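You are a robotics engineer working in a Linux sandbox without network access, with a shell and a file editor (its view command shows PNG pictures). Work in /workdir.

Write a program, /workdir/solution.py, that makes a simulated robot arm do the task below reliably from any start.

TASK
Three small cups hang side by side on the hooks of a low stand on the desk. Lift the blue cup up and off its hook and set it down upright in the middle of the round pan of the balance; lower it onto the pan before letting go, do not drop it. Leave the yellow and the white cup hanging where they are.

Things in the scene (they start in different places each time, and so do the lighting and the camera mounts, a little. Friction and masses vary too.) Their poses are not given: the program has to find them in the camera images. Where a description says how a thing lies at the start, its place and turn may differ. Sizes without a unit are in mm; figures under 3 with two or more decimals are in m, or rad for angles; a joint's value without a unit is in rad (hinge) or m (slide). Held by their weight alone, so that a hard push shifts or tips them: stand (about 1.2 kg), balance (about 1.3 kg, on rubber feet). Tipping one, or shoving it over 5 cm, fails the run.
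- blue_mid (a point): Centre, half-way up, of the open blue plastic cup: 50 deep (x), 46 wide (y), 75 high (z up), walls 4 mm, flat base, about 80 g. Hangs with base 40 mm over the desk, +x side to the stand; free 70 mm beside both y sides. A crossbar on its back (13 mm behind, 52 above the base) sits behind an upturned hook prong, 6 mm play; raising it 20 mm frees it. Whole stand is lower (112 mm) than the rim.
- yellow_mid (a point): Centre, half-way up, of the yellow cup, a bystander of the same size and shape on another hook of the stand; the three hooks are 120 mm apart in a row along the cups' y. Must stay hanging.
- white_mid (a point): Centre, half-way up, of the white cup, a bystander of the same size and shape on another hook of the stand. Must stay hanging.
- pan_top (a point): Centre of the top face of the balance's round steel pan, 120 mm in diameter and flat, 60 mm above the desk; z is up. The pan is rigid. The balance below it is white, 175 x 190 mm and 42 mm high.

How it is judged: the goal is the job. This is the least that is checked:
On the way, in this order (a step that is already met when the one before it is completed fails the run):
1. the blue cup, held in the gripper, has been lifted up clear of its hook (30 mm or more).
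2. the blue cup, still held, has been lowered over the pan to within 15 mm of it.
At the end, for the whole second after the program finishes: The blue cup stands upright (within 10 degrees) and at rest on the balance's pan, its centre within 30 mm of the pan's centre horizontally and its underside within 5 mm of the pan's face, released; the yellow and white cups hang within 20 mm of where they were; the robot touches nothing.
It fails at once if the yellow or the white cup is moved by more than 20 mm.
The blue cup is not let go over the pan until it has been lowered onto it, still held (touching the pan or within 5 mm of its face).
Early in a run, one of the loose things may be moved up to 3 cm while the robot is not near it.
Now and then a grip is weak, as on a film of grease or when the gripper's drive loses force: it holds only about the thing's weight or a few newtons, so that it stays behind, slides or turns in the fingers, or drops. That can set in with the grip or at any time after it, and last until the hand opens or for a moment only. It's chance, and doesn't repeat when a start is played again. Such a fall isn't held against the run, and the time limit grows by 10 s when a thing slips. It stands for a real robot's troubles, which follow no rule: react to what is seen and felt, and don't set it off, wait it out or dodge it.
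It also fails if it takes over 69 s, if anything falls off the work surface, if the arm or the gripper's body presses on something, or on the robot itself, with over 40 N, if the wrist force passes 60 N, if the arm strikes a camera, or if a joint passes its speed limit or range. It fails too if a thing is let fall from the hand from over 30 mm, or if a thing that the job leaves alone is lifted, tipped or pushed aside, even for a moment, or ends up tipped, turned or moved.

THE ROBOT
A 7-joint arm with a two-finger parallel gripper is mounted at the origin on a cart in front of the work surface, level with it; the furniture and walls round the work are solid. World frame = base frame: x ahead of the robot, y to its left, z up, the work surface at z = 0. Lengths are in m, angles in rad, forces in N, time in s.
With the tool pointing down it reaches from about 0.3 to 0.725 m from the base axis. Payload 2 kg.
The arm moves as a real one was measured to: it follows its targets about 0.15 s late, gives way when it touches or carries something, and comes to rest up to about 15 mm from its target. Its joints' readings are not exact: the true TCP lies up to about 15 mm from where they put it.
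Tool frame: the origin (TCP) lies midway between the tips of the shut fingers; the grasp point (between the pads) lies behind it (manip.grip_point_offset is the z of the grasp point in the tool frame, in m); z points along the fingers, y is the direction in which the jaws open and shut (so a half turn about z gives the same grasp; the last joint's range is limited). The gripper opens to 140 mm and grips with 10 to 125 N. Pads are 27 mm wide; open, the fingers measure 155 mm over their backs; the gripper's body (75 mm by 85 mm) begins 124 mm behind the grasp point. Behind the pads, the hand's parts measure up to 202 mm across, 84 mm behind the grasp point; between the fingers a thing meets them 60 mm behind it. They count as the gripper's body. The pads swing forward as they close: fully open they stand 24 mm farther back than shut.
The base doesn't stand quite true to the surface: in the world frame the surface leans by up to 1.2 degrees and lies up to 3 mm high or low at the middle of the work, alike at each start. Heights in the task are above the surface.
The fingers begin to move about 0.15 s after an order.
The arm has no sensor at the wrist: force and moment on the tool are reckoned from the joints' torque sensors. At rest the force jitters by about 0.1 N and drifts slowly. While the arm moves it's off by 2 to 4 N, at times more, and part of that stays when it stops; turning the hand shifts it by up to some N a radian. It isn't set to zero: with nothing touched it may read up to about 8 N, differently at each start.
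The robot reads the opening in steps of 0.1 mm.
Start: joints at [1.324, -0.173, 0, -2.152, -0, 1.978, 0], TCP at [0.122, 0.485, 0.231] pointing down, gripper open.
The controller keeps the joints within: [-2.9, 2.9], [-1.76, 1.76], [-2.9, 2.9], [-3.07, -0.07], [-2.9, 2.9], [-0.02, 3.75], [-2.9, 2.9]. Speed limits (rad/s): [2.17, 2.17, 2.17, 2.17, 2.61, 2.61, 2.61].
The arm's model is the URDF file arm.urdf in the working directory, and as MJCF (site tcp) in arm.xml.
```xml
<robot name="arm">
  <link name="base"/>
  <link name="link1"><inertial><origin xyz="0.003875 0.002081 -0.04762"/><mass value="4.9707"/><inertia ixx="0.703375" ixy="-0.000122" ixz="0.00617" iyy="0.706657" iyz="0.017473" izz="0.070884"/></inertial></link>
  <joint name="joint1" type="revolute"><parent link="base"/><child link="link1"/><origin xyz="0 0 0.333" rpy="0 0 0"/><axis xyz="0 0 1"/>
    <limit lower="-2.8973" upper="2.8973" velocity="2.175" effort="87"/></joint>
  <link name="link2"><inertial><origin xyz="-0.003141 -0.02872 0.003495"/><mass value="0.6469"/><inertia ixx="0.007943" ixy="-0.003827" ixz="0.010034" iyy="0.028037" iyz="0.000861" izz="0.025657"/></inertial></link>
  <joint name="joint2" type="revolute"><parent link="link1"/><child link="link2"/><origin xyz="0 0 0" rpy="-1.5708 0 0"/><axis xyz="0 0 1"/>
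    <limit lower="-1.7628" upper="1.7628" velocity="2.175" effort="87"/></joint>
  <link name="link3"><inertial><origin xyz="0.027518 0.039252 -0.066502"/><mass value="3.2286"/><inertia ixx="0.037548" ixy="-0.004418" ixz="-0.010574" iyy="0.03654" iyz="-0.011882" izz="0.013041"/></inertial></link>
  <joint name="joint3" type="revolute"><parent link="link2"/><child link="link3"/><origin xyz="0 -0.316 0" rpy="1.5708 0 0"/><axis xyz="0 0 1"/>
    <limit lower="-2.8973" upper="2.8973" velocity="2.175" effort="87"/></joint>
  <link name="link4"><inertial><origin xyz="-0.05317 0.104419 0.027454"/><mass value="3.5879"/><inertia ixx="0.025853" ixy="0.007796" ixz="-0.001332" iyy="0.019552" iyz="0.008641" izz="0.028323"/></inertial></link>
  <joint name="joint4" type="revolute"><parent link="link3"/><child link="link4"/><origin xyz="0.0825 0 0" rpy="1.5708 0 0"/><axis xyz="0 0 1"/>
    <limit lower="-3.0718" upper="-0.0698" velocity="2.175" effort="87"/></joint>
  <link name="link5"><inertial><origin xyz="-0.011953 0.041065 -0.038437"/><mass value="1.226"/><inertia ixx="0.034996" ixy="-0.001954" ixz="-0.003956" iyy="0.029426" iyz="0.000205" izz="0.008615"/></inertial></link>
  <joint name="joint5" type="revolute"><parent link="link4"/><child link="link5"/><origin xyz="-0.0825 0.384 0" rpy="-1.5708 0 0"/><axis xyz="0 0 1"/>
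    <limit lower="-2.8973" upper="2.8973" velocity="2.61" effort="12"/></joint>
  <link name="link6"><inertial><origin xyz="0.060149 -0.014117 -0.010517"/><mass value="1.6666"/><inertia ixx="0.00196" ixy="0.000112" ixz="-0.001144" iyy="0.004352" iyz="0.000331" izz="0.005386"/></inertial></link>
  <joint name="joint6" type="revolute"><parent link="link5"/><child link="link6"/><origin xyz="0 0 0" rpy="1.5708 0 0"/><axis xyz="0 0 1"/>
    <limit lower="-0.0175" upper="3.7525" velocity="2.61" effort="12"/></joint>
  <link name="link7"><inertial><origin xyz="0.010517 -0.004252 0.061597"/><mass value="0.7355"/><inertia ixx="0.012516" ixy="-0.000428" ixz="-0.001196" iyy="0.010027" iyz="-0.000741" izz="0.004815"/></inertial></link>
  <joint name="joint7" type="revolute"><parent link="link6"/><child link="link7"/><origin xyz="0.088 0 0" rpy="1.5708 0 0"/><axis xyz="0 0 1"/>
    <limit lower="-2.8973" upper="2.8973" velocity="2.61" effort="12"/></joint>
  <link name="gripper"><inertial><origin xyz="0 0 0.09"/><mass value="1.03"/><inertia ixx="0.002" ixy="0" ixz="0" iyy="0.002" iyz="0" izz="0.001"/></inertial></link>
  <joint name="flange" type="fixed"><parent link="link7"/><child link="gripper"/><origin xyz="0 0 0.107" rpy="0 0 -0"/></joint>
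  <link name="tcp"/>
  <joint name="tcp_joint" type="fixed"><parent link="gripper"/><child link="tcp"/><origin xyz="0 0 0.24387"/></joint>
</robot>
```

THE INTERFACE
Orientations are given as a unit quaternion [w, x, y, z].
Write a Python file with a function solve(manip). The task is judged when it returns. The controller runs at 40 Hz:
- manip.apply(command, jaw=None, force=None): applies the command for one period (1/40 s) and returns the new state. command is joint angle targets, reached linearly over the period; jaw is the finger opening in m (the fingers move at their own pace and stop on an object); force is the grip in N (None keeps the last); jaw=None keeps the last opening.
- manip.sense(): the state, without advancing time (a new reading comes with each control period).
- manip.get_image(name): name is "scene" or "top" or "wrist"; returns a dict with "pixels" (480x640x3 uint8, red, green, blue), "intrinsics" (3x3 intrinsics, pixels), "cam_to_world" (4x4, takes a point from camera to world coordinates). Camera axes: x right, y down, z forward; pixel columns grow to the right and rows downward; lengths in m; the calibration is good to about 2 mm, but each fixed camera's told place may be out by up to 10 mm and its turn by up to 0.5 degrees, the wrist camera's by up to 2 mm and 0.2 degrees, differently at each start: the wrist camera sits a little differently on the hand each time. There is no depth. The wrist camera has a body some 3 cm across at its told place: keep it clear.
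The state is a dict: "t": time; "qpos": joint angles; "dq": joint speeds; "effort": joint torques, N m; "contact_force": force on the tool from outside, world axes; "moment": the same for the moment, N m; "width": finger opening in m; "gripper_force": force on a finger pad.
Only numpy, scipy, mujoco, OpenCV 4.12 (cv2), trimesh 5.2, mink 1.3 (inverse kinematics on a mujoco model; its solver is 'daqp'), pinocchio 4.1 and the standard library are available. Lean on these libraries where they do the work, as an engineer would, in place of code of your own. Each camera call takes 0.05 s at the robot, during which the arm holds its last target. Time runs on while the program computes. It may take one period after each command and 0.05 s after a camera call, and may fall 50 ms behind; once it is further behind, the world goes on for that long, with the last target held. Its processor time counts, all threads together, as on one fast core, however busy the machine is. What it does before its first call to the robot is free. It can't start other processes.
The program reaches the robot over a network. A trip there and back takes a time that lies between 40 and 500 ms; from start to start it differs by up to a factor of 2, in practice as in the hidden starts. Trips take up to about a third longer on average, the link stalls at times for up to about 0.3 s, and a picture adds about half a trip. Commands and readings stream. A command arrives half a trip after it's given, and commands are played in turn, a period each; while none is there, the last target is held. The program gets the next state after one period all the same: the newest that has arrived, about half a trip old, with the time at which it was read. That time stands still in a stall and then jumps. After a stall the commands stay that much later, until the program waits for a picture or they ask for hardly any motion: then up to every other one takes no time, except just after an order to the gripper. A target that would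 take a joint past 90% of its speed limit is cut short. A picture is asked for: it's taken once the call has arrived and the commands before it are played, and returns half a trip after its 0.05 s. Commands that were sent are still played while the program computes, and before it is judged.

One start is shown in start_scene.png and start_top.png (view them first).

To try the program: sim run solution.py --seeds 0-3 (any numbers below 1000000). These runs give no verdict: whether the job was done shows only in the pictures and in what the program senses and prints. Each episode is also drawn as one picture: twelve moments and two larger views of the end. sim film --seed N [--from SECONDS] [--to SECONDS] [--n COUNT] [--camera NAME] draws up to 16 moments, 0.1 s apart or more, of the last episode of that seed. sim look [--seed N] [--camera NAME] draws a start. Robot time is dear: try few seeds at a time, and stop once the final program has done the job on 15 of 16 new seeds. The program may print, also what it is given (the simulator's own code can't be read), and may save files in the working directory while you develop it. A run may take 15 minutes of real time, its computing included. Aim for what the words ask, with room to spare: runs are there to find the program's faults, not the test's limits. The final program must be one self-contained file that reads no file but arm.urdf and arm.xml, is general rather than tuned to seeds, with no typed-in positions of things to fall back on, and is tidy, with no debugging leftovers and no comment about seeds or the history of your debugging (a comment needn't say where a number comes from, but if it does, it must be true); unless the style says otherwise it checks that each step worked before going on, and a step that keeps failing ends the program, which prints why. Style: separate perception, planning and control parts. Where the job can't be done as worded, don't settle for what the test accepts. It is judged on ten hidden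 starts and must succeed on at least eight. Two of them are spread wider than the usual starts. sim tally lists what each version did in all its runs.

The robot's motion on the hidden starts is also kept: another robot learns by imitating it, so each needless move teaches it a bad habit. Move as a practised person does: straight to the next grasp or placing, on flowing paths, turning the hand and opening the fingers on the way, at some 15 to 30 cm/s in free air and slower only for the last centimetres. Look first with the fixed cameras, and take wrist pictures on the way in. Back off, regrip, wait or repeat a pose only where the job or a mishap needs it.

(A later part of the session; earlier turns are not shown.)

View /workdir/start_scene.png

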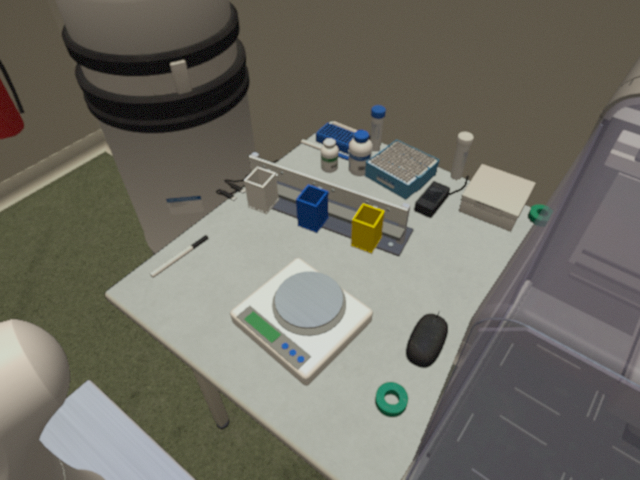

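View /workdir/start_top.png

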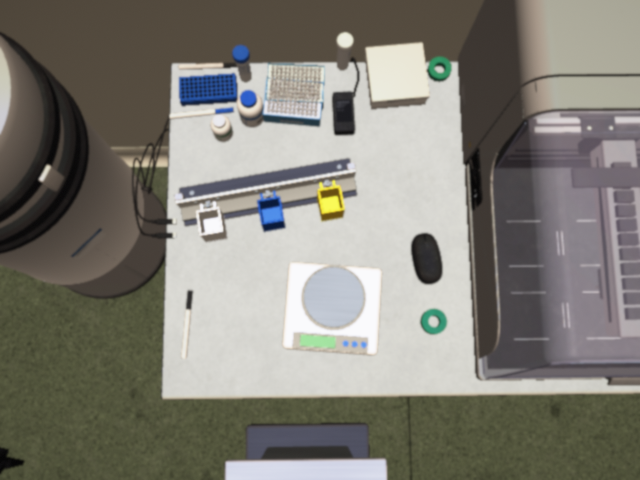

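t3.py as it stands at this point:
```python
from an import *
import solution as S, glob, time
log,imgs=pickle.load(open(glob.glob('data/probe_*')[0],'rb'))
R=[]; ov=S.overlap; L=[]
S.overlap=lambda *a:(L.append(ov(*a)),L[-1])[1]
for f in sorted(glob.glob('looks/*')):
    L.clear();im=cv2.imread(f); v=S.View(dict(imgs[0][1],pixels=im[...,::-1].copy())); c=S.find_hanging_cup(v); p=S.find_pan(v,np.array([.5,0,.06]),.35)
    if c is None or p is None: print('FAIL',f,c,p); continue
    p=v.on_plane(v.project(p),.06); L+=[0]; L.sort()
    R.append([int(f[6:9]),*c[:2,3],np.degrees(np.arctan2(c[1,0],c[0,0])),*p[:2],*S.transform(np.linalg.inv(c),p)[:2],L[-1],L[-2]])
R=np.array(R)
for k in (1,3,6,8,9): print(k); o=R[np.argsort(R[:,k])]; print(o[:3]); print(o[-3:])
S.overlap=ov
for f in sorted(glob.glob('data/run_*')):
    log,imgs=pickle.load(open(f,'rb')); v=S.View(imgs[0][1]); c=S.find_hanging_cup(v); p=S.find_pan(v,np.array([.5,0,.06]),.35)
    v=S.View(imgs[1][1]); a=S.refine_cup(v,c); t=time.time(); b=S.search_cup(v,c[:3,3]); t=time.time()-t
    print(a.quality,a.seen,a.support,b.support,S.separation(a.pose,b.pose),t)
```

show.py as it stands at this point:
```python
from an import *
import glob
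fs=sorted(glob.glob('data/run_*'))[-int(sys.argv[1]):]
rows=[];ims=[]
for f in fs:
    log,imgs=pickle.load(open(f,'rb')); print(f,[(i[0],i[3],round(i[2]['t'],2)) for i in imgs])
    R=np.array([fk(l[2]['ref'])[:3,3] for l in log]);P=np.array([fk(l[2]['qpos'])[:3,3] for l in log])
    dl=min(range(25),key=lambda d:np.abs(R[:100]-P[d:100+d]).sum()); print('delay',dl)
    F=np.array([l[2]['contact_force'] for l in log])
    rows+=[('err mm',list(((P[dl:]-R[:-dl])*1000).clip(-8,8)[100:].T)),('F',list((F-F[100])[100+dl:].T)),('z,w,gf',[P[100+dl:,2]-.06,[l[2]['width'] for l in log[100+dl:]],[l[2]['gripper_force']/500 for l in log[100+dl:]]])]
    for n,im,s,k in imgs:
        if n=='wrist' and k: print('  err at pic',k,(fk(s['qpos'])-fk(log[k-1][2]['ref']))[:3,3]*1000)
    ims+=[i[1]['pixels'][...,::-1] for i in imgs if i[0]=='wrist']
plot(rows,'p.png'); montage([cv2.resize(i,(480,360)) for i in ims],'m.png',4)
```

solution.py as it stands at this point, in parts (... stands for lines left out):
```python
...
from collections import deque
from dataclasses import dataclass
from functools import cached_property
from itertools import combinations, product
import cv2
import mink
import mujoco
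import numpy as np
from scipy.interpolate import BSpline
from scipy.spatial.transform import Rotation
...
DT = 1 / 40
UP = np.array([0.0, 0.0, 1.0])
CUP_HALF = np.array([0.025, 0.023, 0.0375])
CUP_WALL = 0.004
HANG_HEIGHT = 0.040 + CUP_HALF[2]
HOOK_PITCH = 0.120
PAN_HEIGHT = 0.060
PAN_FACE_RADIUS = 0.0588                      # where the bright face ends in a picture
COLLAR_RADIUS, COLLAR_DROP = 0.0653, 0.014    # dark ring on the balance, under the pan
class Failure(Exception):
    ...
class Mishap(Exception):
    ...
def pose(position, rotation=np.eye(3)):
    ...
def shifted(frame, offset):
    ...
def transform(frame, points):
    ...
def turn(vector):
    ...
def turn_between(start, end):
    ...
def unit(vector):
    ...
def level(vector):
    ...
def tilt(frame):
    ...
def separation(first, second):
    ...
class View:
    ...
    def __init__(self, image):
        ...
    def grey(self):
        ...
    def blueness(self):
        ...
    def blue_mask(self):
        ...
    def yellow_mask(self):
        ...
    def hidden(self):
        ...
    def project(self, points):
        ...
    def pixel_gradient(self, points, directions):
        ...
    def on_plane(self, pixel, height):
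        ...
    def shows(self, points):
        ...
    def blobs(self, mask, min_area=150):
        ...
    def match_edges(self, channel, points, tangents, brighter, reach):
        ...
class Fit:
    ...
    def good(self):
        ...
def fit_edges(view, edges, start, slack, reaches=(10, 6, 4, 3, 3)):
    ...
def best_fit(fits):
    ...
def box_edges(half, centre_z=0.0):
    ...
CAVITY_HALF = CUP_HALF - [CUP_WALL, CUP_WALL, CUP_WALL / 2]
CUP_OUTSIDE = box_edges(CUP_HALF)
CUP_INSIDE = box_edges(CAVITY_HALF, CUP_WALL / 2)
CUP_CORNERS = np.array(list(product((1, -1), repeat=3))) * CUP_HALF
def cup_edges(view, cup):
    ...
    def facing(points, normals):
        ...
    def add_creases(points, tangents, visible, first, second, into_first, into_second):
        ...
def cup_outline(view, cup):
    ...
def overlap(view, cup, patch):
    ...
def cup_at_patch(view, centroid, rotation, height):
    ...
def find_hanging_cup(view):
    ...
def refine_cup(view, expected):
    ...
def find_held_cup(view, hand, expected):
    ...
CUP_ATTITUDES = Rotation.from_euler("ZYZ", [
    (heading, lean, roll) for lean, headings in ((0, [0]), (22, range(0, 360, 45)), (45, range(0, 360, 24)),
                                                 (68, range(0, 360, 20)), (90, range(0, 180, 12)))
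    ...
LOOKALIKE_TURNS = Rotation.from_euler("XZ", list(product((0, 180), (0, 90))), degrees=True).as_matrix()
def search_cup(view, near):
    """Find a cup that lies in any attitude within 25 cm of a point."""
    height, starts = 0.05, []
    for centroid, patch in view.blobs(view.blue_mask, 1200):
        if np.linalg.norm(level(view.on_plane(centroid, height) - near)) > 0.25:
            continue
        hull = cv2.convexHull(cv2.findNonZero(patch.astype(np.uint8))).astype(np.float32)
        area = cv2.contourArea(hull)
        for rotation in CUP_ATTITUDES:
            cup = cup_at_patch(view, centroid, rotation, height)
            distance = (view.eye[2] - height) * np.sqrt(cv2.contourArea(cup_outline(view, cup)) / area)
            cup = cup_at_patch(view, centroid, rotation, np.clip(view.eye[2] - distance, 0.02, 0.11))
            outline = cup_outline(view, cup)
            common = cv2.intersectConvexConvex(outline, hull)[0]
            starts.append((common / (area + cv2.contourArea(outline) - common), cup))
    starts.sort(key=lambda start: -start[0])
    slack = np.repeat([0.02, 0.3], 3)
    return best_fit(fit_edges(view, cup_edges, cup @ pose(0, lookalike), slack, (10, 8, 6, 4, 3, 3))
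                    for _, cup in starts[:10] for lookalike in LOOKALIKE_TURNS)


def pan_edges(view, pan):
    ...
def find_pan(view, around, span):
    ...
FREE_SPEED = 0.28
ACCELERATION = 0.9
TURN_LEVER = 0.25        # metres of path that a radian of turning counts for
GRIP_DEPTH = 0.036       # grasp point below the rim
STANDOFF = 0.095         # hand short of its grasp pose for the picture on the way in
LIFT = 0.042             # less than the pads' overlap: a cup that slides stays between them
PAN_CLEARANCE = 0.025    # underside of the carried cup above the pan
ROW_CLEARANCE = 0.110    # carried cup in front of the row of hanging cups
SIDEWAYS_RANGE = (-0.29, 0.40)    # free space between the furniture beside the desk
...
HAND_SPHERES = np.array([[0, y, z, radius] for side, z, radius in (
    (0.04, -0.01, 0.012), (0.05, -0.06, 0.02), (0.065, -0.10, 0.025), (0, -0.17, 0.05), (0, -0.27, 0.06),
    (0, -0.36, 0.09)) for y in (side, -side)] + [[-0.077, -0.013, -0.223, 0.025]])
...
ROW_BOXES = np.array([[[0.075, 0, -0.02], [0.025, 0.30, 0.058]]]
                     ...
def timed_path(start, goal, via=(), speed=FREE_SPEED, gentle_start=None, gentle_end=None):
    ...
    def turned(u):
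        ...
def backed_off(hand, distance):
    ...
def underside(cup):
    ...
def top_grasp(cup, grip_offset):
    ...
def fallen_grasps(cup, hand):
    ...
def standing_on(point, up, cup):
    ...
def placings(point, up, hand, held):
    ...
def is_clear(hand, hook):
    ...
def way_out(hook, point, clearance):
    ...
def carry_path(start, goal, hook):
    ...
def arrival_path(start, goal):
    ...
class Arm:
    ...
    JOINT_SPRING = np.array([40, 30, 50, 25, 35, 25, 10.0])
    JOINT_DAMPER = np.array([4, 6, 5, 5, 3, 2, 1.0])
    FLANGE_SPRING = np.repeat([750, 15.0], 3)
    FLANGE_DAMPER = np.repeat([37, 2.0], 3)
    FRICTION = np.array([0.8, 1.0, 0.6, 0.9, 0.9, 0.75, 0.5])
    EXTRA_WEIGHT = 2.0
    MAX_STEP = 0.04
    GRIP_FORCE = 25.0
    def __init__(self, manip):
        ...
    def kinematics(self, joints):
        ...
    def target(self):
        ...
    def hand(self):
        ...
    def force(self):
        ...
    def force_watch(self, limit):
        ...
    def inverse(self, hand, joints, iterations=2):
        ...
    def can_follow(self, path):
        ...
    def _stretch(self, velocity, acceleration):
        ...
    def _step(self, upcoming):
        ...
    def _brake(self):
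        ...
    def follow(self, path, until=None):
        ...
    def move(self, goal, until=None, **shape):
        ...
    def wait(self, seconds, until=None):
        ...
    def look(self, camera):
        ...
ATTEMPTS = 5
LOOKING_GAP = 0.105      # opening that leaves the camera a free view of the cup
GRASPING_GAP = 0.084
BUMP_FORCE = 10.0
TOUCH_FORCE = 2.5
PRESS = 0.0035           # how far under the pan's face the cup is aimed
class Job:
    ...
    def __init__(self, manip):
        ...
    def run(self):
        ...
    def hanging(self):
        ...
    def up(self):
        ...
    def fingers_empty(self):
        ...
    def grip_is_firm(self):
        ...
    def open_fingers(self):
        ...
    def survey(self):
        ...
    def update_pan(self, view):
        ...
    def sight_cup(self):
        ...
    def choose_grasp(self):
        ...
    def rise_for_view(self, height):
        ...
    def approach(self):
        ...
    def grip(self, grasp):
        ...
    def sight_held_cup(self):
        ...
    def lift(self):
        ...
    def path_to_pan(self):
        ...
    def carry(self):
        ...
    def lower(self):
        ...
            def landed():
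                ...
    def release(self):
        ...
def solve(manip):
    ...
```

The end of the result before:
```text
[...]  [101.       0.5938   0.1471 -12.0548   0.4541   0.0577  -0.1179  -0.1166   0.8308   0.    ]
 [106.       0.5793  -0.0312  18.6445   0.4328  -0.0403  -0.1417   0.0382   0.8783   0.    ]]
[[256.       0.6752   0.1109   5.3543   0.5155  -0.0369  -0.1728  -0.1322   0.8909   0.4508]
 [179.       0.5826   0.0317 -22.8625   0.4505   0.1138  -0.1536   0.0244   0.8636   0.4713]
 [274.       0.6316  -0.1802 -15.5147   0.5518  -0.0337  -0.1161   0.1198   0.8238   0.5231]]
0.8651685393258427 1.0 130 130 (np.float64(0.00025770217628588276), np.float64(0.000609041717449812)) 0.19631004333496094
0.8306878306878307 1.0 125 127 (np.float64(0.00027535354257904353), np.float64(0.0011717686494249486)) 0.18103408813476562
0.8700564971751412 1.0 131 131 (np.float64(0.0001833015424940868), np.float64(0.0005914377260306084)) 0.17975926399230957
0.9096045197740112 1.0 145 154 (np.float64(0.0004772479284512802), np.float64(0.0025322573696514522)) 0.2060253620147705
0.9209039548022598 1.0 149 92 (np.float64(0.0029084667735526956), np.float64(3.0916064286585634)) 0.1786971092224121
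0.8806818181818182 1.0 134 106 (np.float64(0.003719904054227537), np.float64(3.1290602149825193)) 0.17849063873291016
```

```bash
cd /workdir; python - <<'E'
p='parts/1_perc.py'; s=open(p).read()
s=s.replace('''    slack = np.repeat([0.02, 0.3], 3)
    return best_fit(fit_edges(view, cup_edges, cup @ pose(0, lookalike), slack, (10, 8, 6, 4, 3, 3))
                    for _, cup in starts[:10] for lookalike in LOOKALIKE_TURNS)
''','''    cups, fits = [cup for _, cup in starts[:10]], []
    for _ in range(3):
        fits += [fit_edges(view, cup_edges, cup @ pose(0, lookalike), np.repeat([0.02, 0.3], 3), (10, 8, 6, 4, 3, 3))
                 for cup in cups for lookalike in LOOKALIKE_TURNS]
        cups = [fit.pose for fit in sorted(fits, key=lambda fit: -fit.support)[:3]]
    return best_fit(fits)
''')
open(p,'w').write(s)
E
cat parts/*.py > solution.py; python t3.py | tail -6
cat > inj.py <<'E'
exec(open('dev.py').read())
mode=open('mode.txt').read().split()
def wrap(name):
    f=getattr(S.Job,name)
    def g(self,*a):
        r=self.arm.manip
        if name==mode[0] and not hasattr(r,'k0'): r.k0=len(r.log)+int(mode[1]); r.k1=r.k0+int(mode[2])
        out=f(self,*a)
        c=self.cup
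        print('%5.1f'%self.arm.state['t'],name,c[:3,3],'axis',c[:3,2],'x',c[:3,0],(round(out.quality,2),round(out.seen,2),out.support) if isinstance(out,S.Fit) else (out[1] if isinstance(out,tuple) else ''))
        return out
    setattr(S.Job,name,g)
for n in 'sight_cup sight_held_cup rise_for_view grip lift carry lower release'.split(): wrap(n)
class Inj(Rec):
    def apply(s,c,jaw=None,force=None):
        if hasattr(s,'k0') and s.k0<=len(s.log)<s.k1 and jaw==0: jaw=0.0485
        elif hasattr(s,'k0') and jaw and len(s.log)>s.k0: s.k1=0
        return super().apply(c,jaw,force)
def solve(mp):
    r=Inj(mp)
    try: S.solve(r)
    finally: r.save('run')
E
echo lift 12 400 > mode.txt; sim run inj.py --seeds 177; echo carry 10 20 > mode.txt; sim run inj.py --seeds 115,124
```

```text
0.8651685393258427 1.0 130 130 (np.float64(0.00025770217628588276), np.float64(0.000609041717449812)) 0.3239765167236328
0.8306878306878307 1.0 125 127 (np.float64(0.00027535354257904353), np.float64(0.0011717686494249486)) 0.30310869216918945
0.8700564971751412 1.0 131 131 (np.float64(0.0001833015424940868), np.float64(0.0005914377260306084)) 0.30406785011291504
0.9096045197740112 1.0 145 154 (np.float64(0.0004772479284512802), np.float64(0.0025322573696514522)) 0.33388566970825195
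0.9209039548022598 1.0 149 149 (np.float64(4.938111088686543e-05), np.float64(0.000521990035102625)) 0.2846064567565918
0.8806818181818182 1.0 134 134 (np.float64(2.524195246384588e-05), np.float64(0.00045315460888931797)) 0.29012489318847656
seed 177: ran (17.13 s)
  peaks (forces smoothed over 0.04 s; joint_speed as a share of its limit): {'wrist_N': 4.48, 'joint_speed': 0.41}
  printed:
      4.6 sight_cup [ 0.6126 -0.25    0.0838] axis [-0.0116  0.0222  0.9997] x [ 0.9985 -0.053   0.0128] (np.float64(0.92), 1.0, np.int64(148))
      6.1 grip [ 0.6126 -0.25    0.0838] axis [-0.0116  0.0222  0.9997] x [ 0.9985 -0.053   0.0128] 
      7.2 sight_held_cup [ 0.6136 -0.2529  0.0836] axis [-0.0147  0.0448  0.9989] x [ 0.9986 -0.0505  0.017 ] True
    Grasping afresh: the cup slipped in the fingers.
      8.2 sight_cup [ 0.6136 -0.2526  0.0832] axis [-0.0129  0.0446  0.9989] x [ 0.9986 -0.0512  0.0152] (np.float64(0.92), 1.0, np.int64(154))
      9.7 grip [ 0.6136 -0.2526  0.0832] axis [-0.0129  0.0446  0.9989] x [ 0.9986 -0.0512  0.0152] 
     11.0 sight_held_cup [ 0.6156 -0.2531  0.1248] axis [-0.0184  0.0483  0.9987] x [ 0.9984 -0.0531  0.021 ] False
     11.0 lift [ 0.6156 -0.2531  0.1248] axis [-0.0184  0.0483  0.9987] x [ 0.9984 -0.0531  0.021 ] 
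     13.1 sight_held_cup [ 0.5212 -0.0142  0.134 ] axis [-0.0108  0.0175  0.9998] x [ 0.9987 -0.05    0.0117] False
     13.1 carry [ 0.5212 -0.0142  0.134 ] axis [-0.0108  0.0175  0.9998] x [ 0.9987 -0.05    0.0117] 
     14.2 lower [ 0.5212 -0.0142  0.134 ] axis [-0.0108  0.0175  0.9998] x [ 0.9987 -0.05    0.0117] 
    Done: the blue cup stands 2 mm from the middle of the pan.
     15.8 release [ 0.5211 -0.0108  0.103 ] axis [-0.0129  0.0232  0.9996] x [ 0.9988 -0.0472  0.014 ] 
    saved data/run_17992206664.pkl
seed 177 drawn, picture: /workdir/pics/film_9_177.png
1 run
seed 115: ran (11.27 s, 0.35 s of it while the program computed)
  peaks (forces smoothed over 0.04 s; joint_speed as a share of its limit): {'wrist_N': 2.44, 'joint_speed': 0.39}
  printed:
      4.0 sight_cup [0.6413 0.0467 0.0826] axis [-0.0208  0.024   0.9995] x [0.9933 0.1141 0.0179] (np.float64(0.89), 1.0, np.int64(138))
      5.7 grip [0.6413 0.0467 0.0826] axis [-0.0208  0.024   0.9995] x [0.9933 0.1141 0.0179] 
      6.8 sight_held_cup [0.6438 0.048  0.1248] axis [-0.0302  0.0248  0.9992] x [0.9928 0.1164 0.0271] False
      6.8 lift [0.6438 0.048  0.1248] axis [-0.0302  0.0248  0.9992] x [0.9928 0.1164 0.0271] 
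    Grasping afresh: the cup slipped out of the fingers.
      9.5 sight_cup [ 0.5553 -0.0063 -0.0184] axis [ 0.1625 -0.0524 -0.9853] x [-0.4727  0.8724 -0.1243] (np.float64(0.87), 0.79, np.int64(65))
    Stopped: the cup has fallen in a place or attitude from which the hand cannot stand it up.
    saved data/run_17992206843.pkl
seed 124: ran (21.26 s, 0.31 s of it while the program computed)
  peaks (forces smoothed over 0.04 s; joint_speed as a share of its limit): {'wrist_N': 5.34, 'joint_speed': 0.4}
  printed:
      3.8 sight_cup [0.63   0.1574 0.0837] axis [-0.0237  0.0236  0.9994] x [ 0.9872 -0.157   0.0271] (np.float64(0.87), 1.0, np.int64(130))
      5.3 grip [0.63   0.1574 0.0837] axis [-0.0237  0.0236  0.9994] x [ 0.9872 -0.157   0.0271] 
      6.4 sight_held_cup [0.6305 0.1594 0.1265] axis [-0.0298  0.0262  0.9992] x [ 0.9876 -0.1534  0.0335] False
      6.4 lift [0.6305 0.1594 0.1265] axis [-0.0298  0.0262  0.9992] x [ 0.9876 -0.1534  0.0335] 
    Grasping afresh: the cup slipped out of the fingers.
      8.7 sight_cup [0.5654 0.1984 0.0384] axis [-0.0175  0.0113  0.9998] x [-0.9894 -0.1441 -0.0157] (np.float64(0.99), 0.98, np.int64(161))
     11.4 sight_cup [0.5653 0.1963 0.0422] axis [-0.0261  0.0192  0.9995] x [-0.9907 -0.1339 -0.0233] (np.float64(0.93), 1.0, np.int64(151))
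     13.6 grip [0.5653 0.1963 0.0422] axis [-0.0261  0.0192  0.9995] x [-0.9907 -0.1339 -0.0233] 
     15.0 sight_held_cup [0.5669 0.1968 0.1354] axis [-0.033   0.019   0.9993] x [-0.9899 -0.1384 -0.0301] False
     15.0 lift [0.5669 0.1968 0.1354] axis [-0.033   0.019   0.9993] x [-0.9899 -0.1384 -0.0301] 
     17.3 sight_held_cup [ 0.4444 -0.1133  0.1276] axis [-0.0219  0.0204  0.9996] x [-0.9898 -0.1414 -0.0189] False
     17.3 carry [ 0.4444 -0.1133  0.1276] axis [-0.0219  0.0204  0.9996] x [-0.9898 -0.1414 -0.0189] 
     18.4 lower [ 0.4444 -0.1133  0.1276] axis [-0.0219  0.0204  0.9996] x [-0.9898 -0.1414 -0.0189] 
    Done: the blue cup stands 2 mm from the middle of the pan.
     19.9 release [ 0.4313 -0.136   0.1009] axis [-0.0245  0.0208  0.9995] x [-0.9895 -0.1427 -0.0213] 
    saved data/run_17992206967.pkl
seed 115 drawn, picture: /workdir/pics/film_11_115.png
seed 124 drawn, picture: /workdir/pics/film_11_124.png
2 run
```

```bash
cd /workdir; python show.py 3 >/dev/null; sim film --seed 177 --from 4.2 --to 8.5 --n 12 --camera wrist
```

View /workdir/m.png

View /workdir/pics/film_11_115.png

View /workdir/pics/film_9_177.png

```text
picture: /workdir/pics/part_0_177.png
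```

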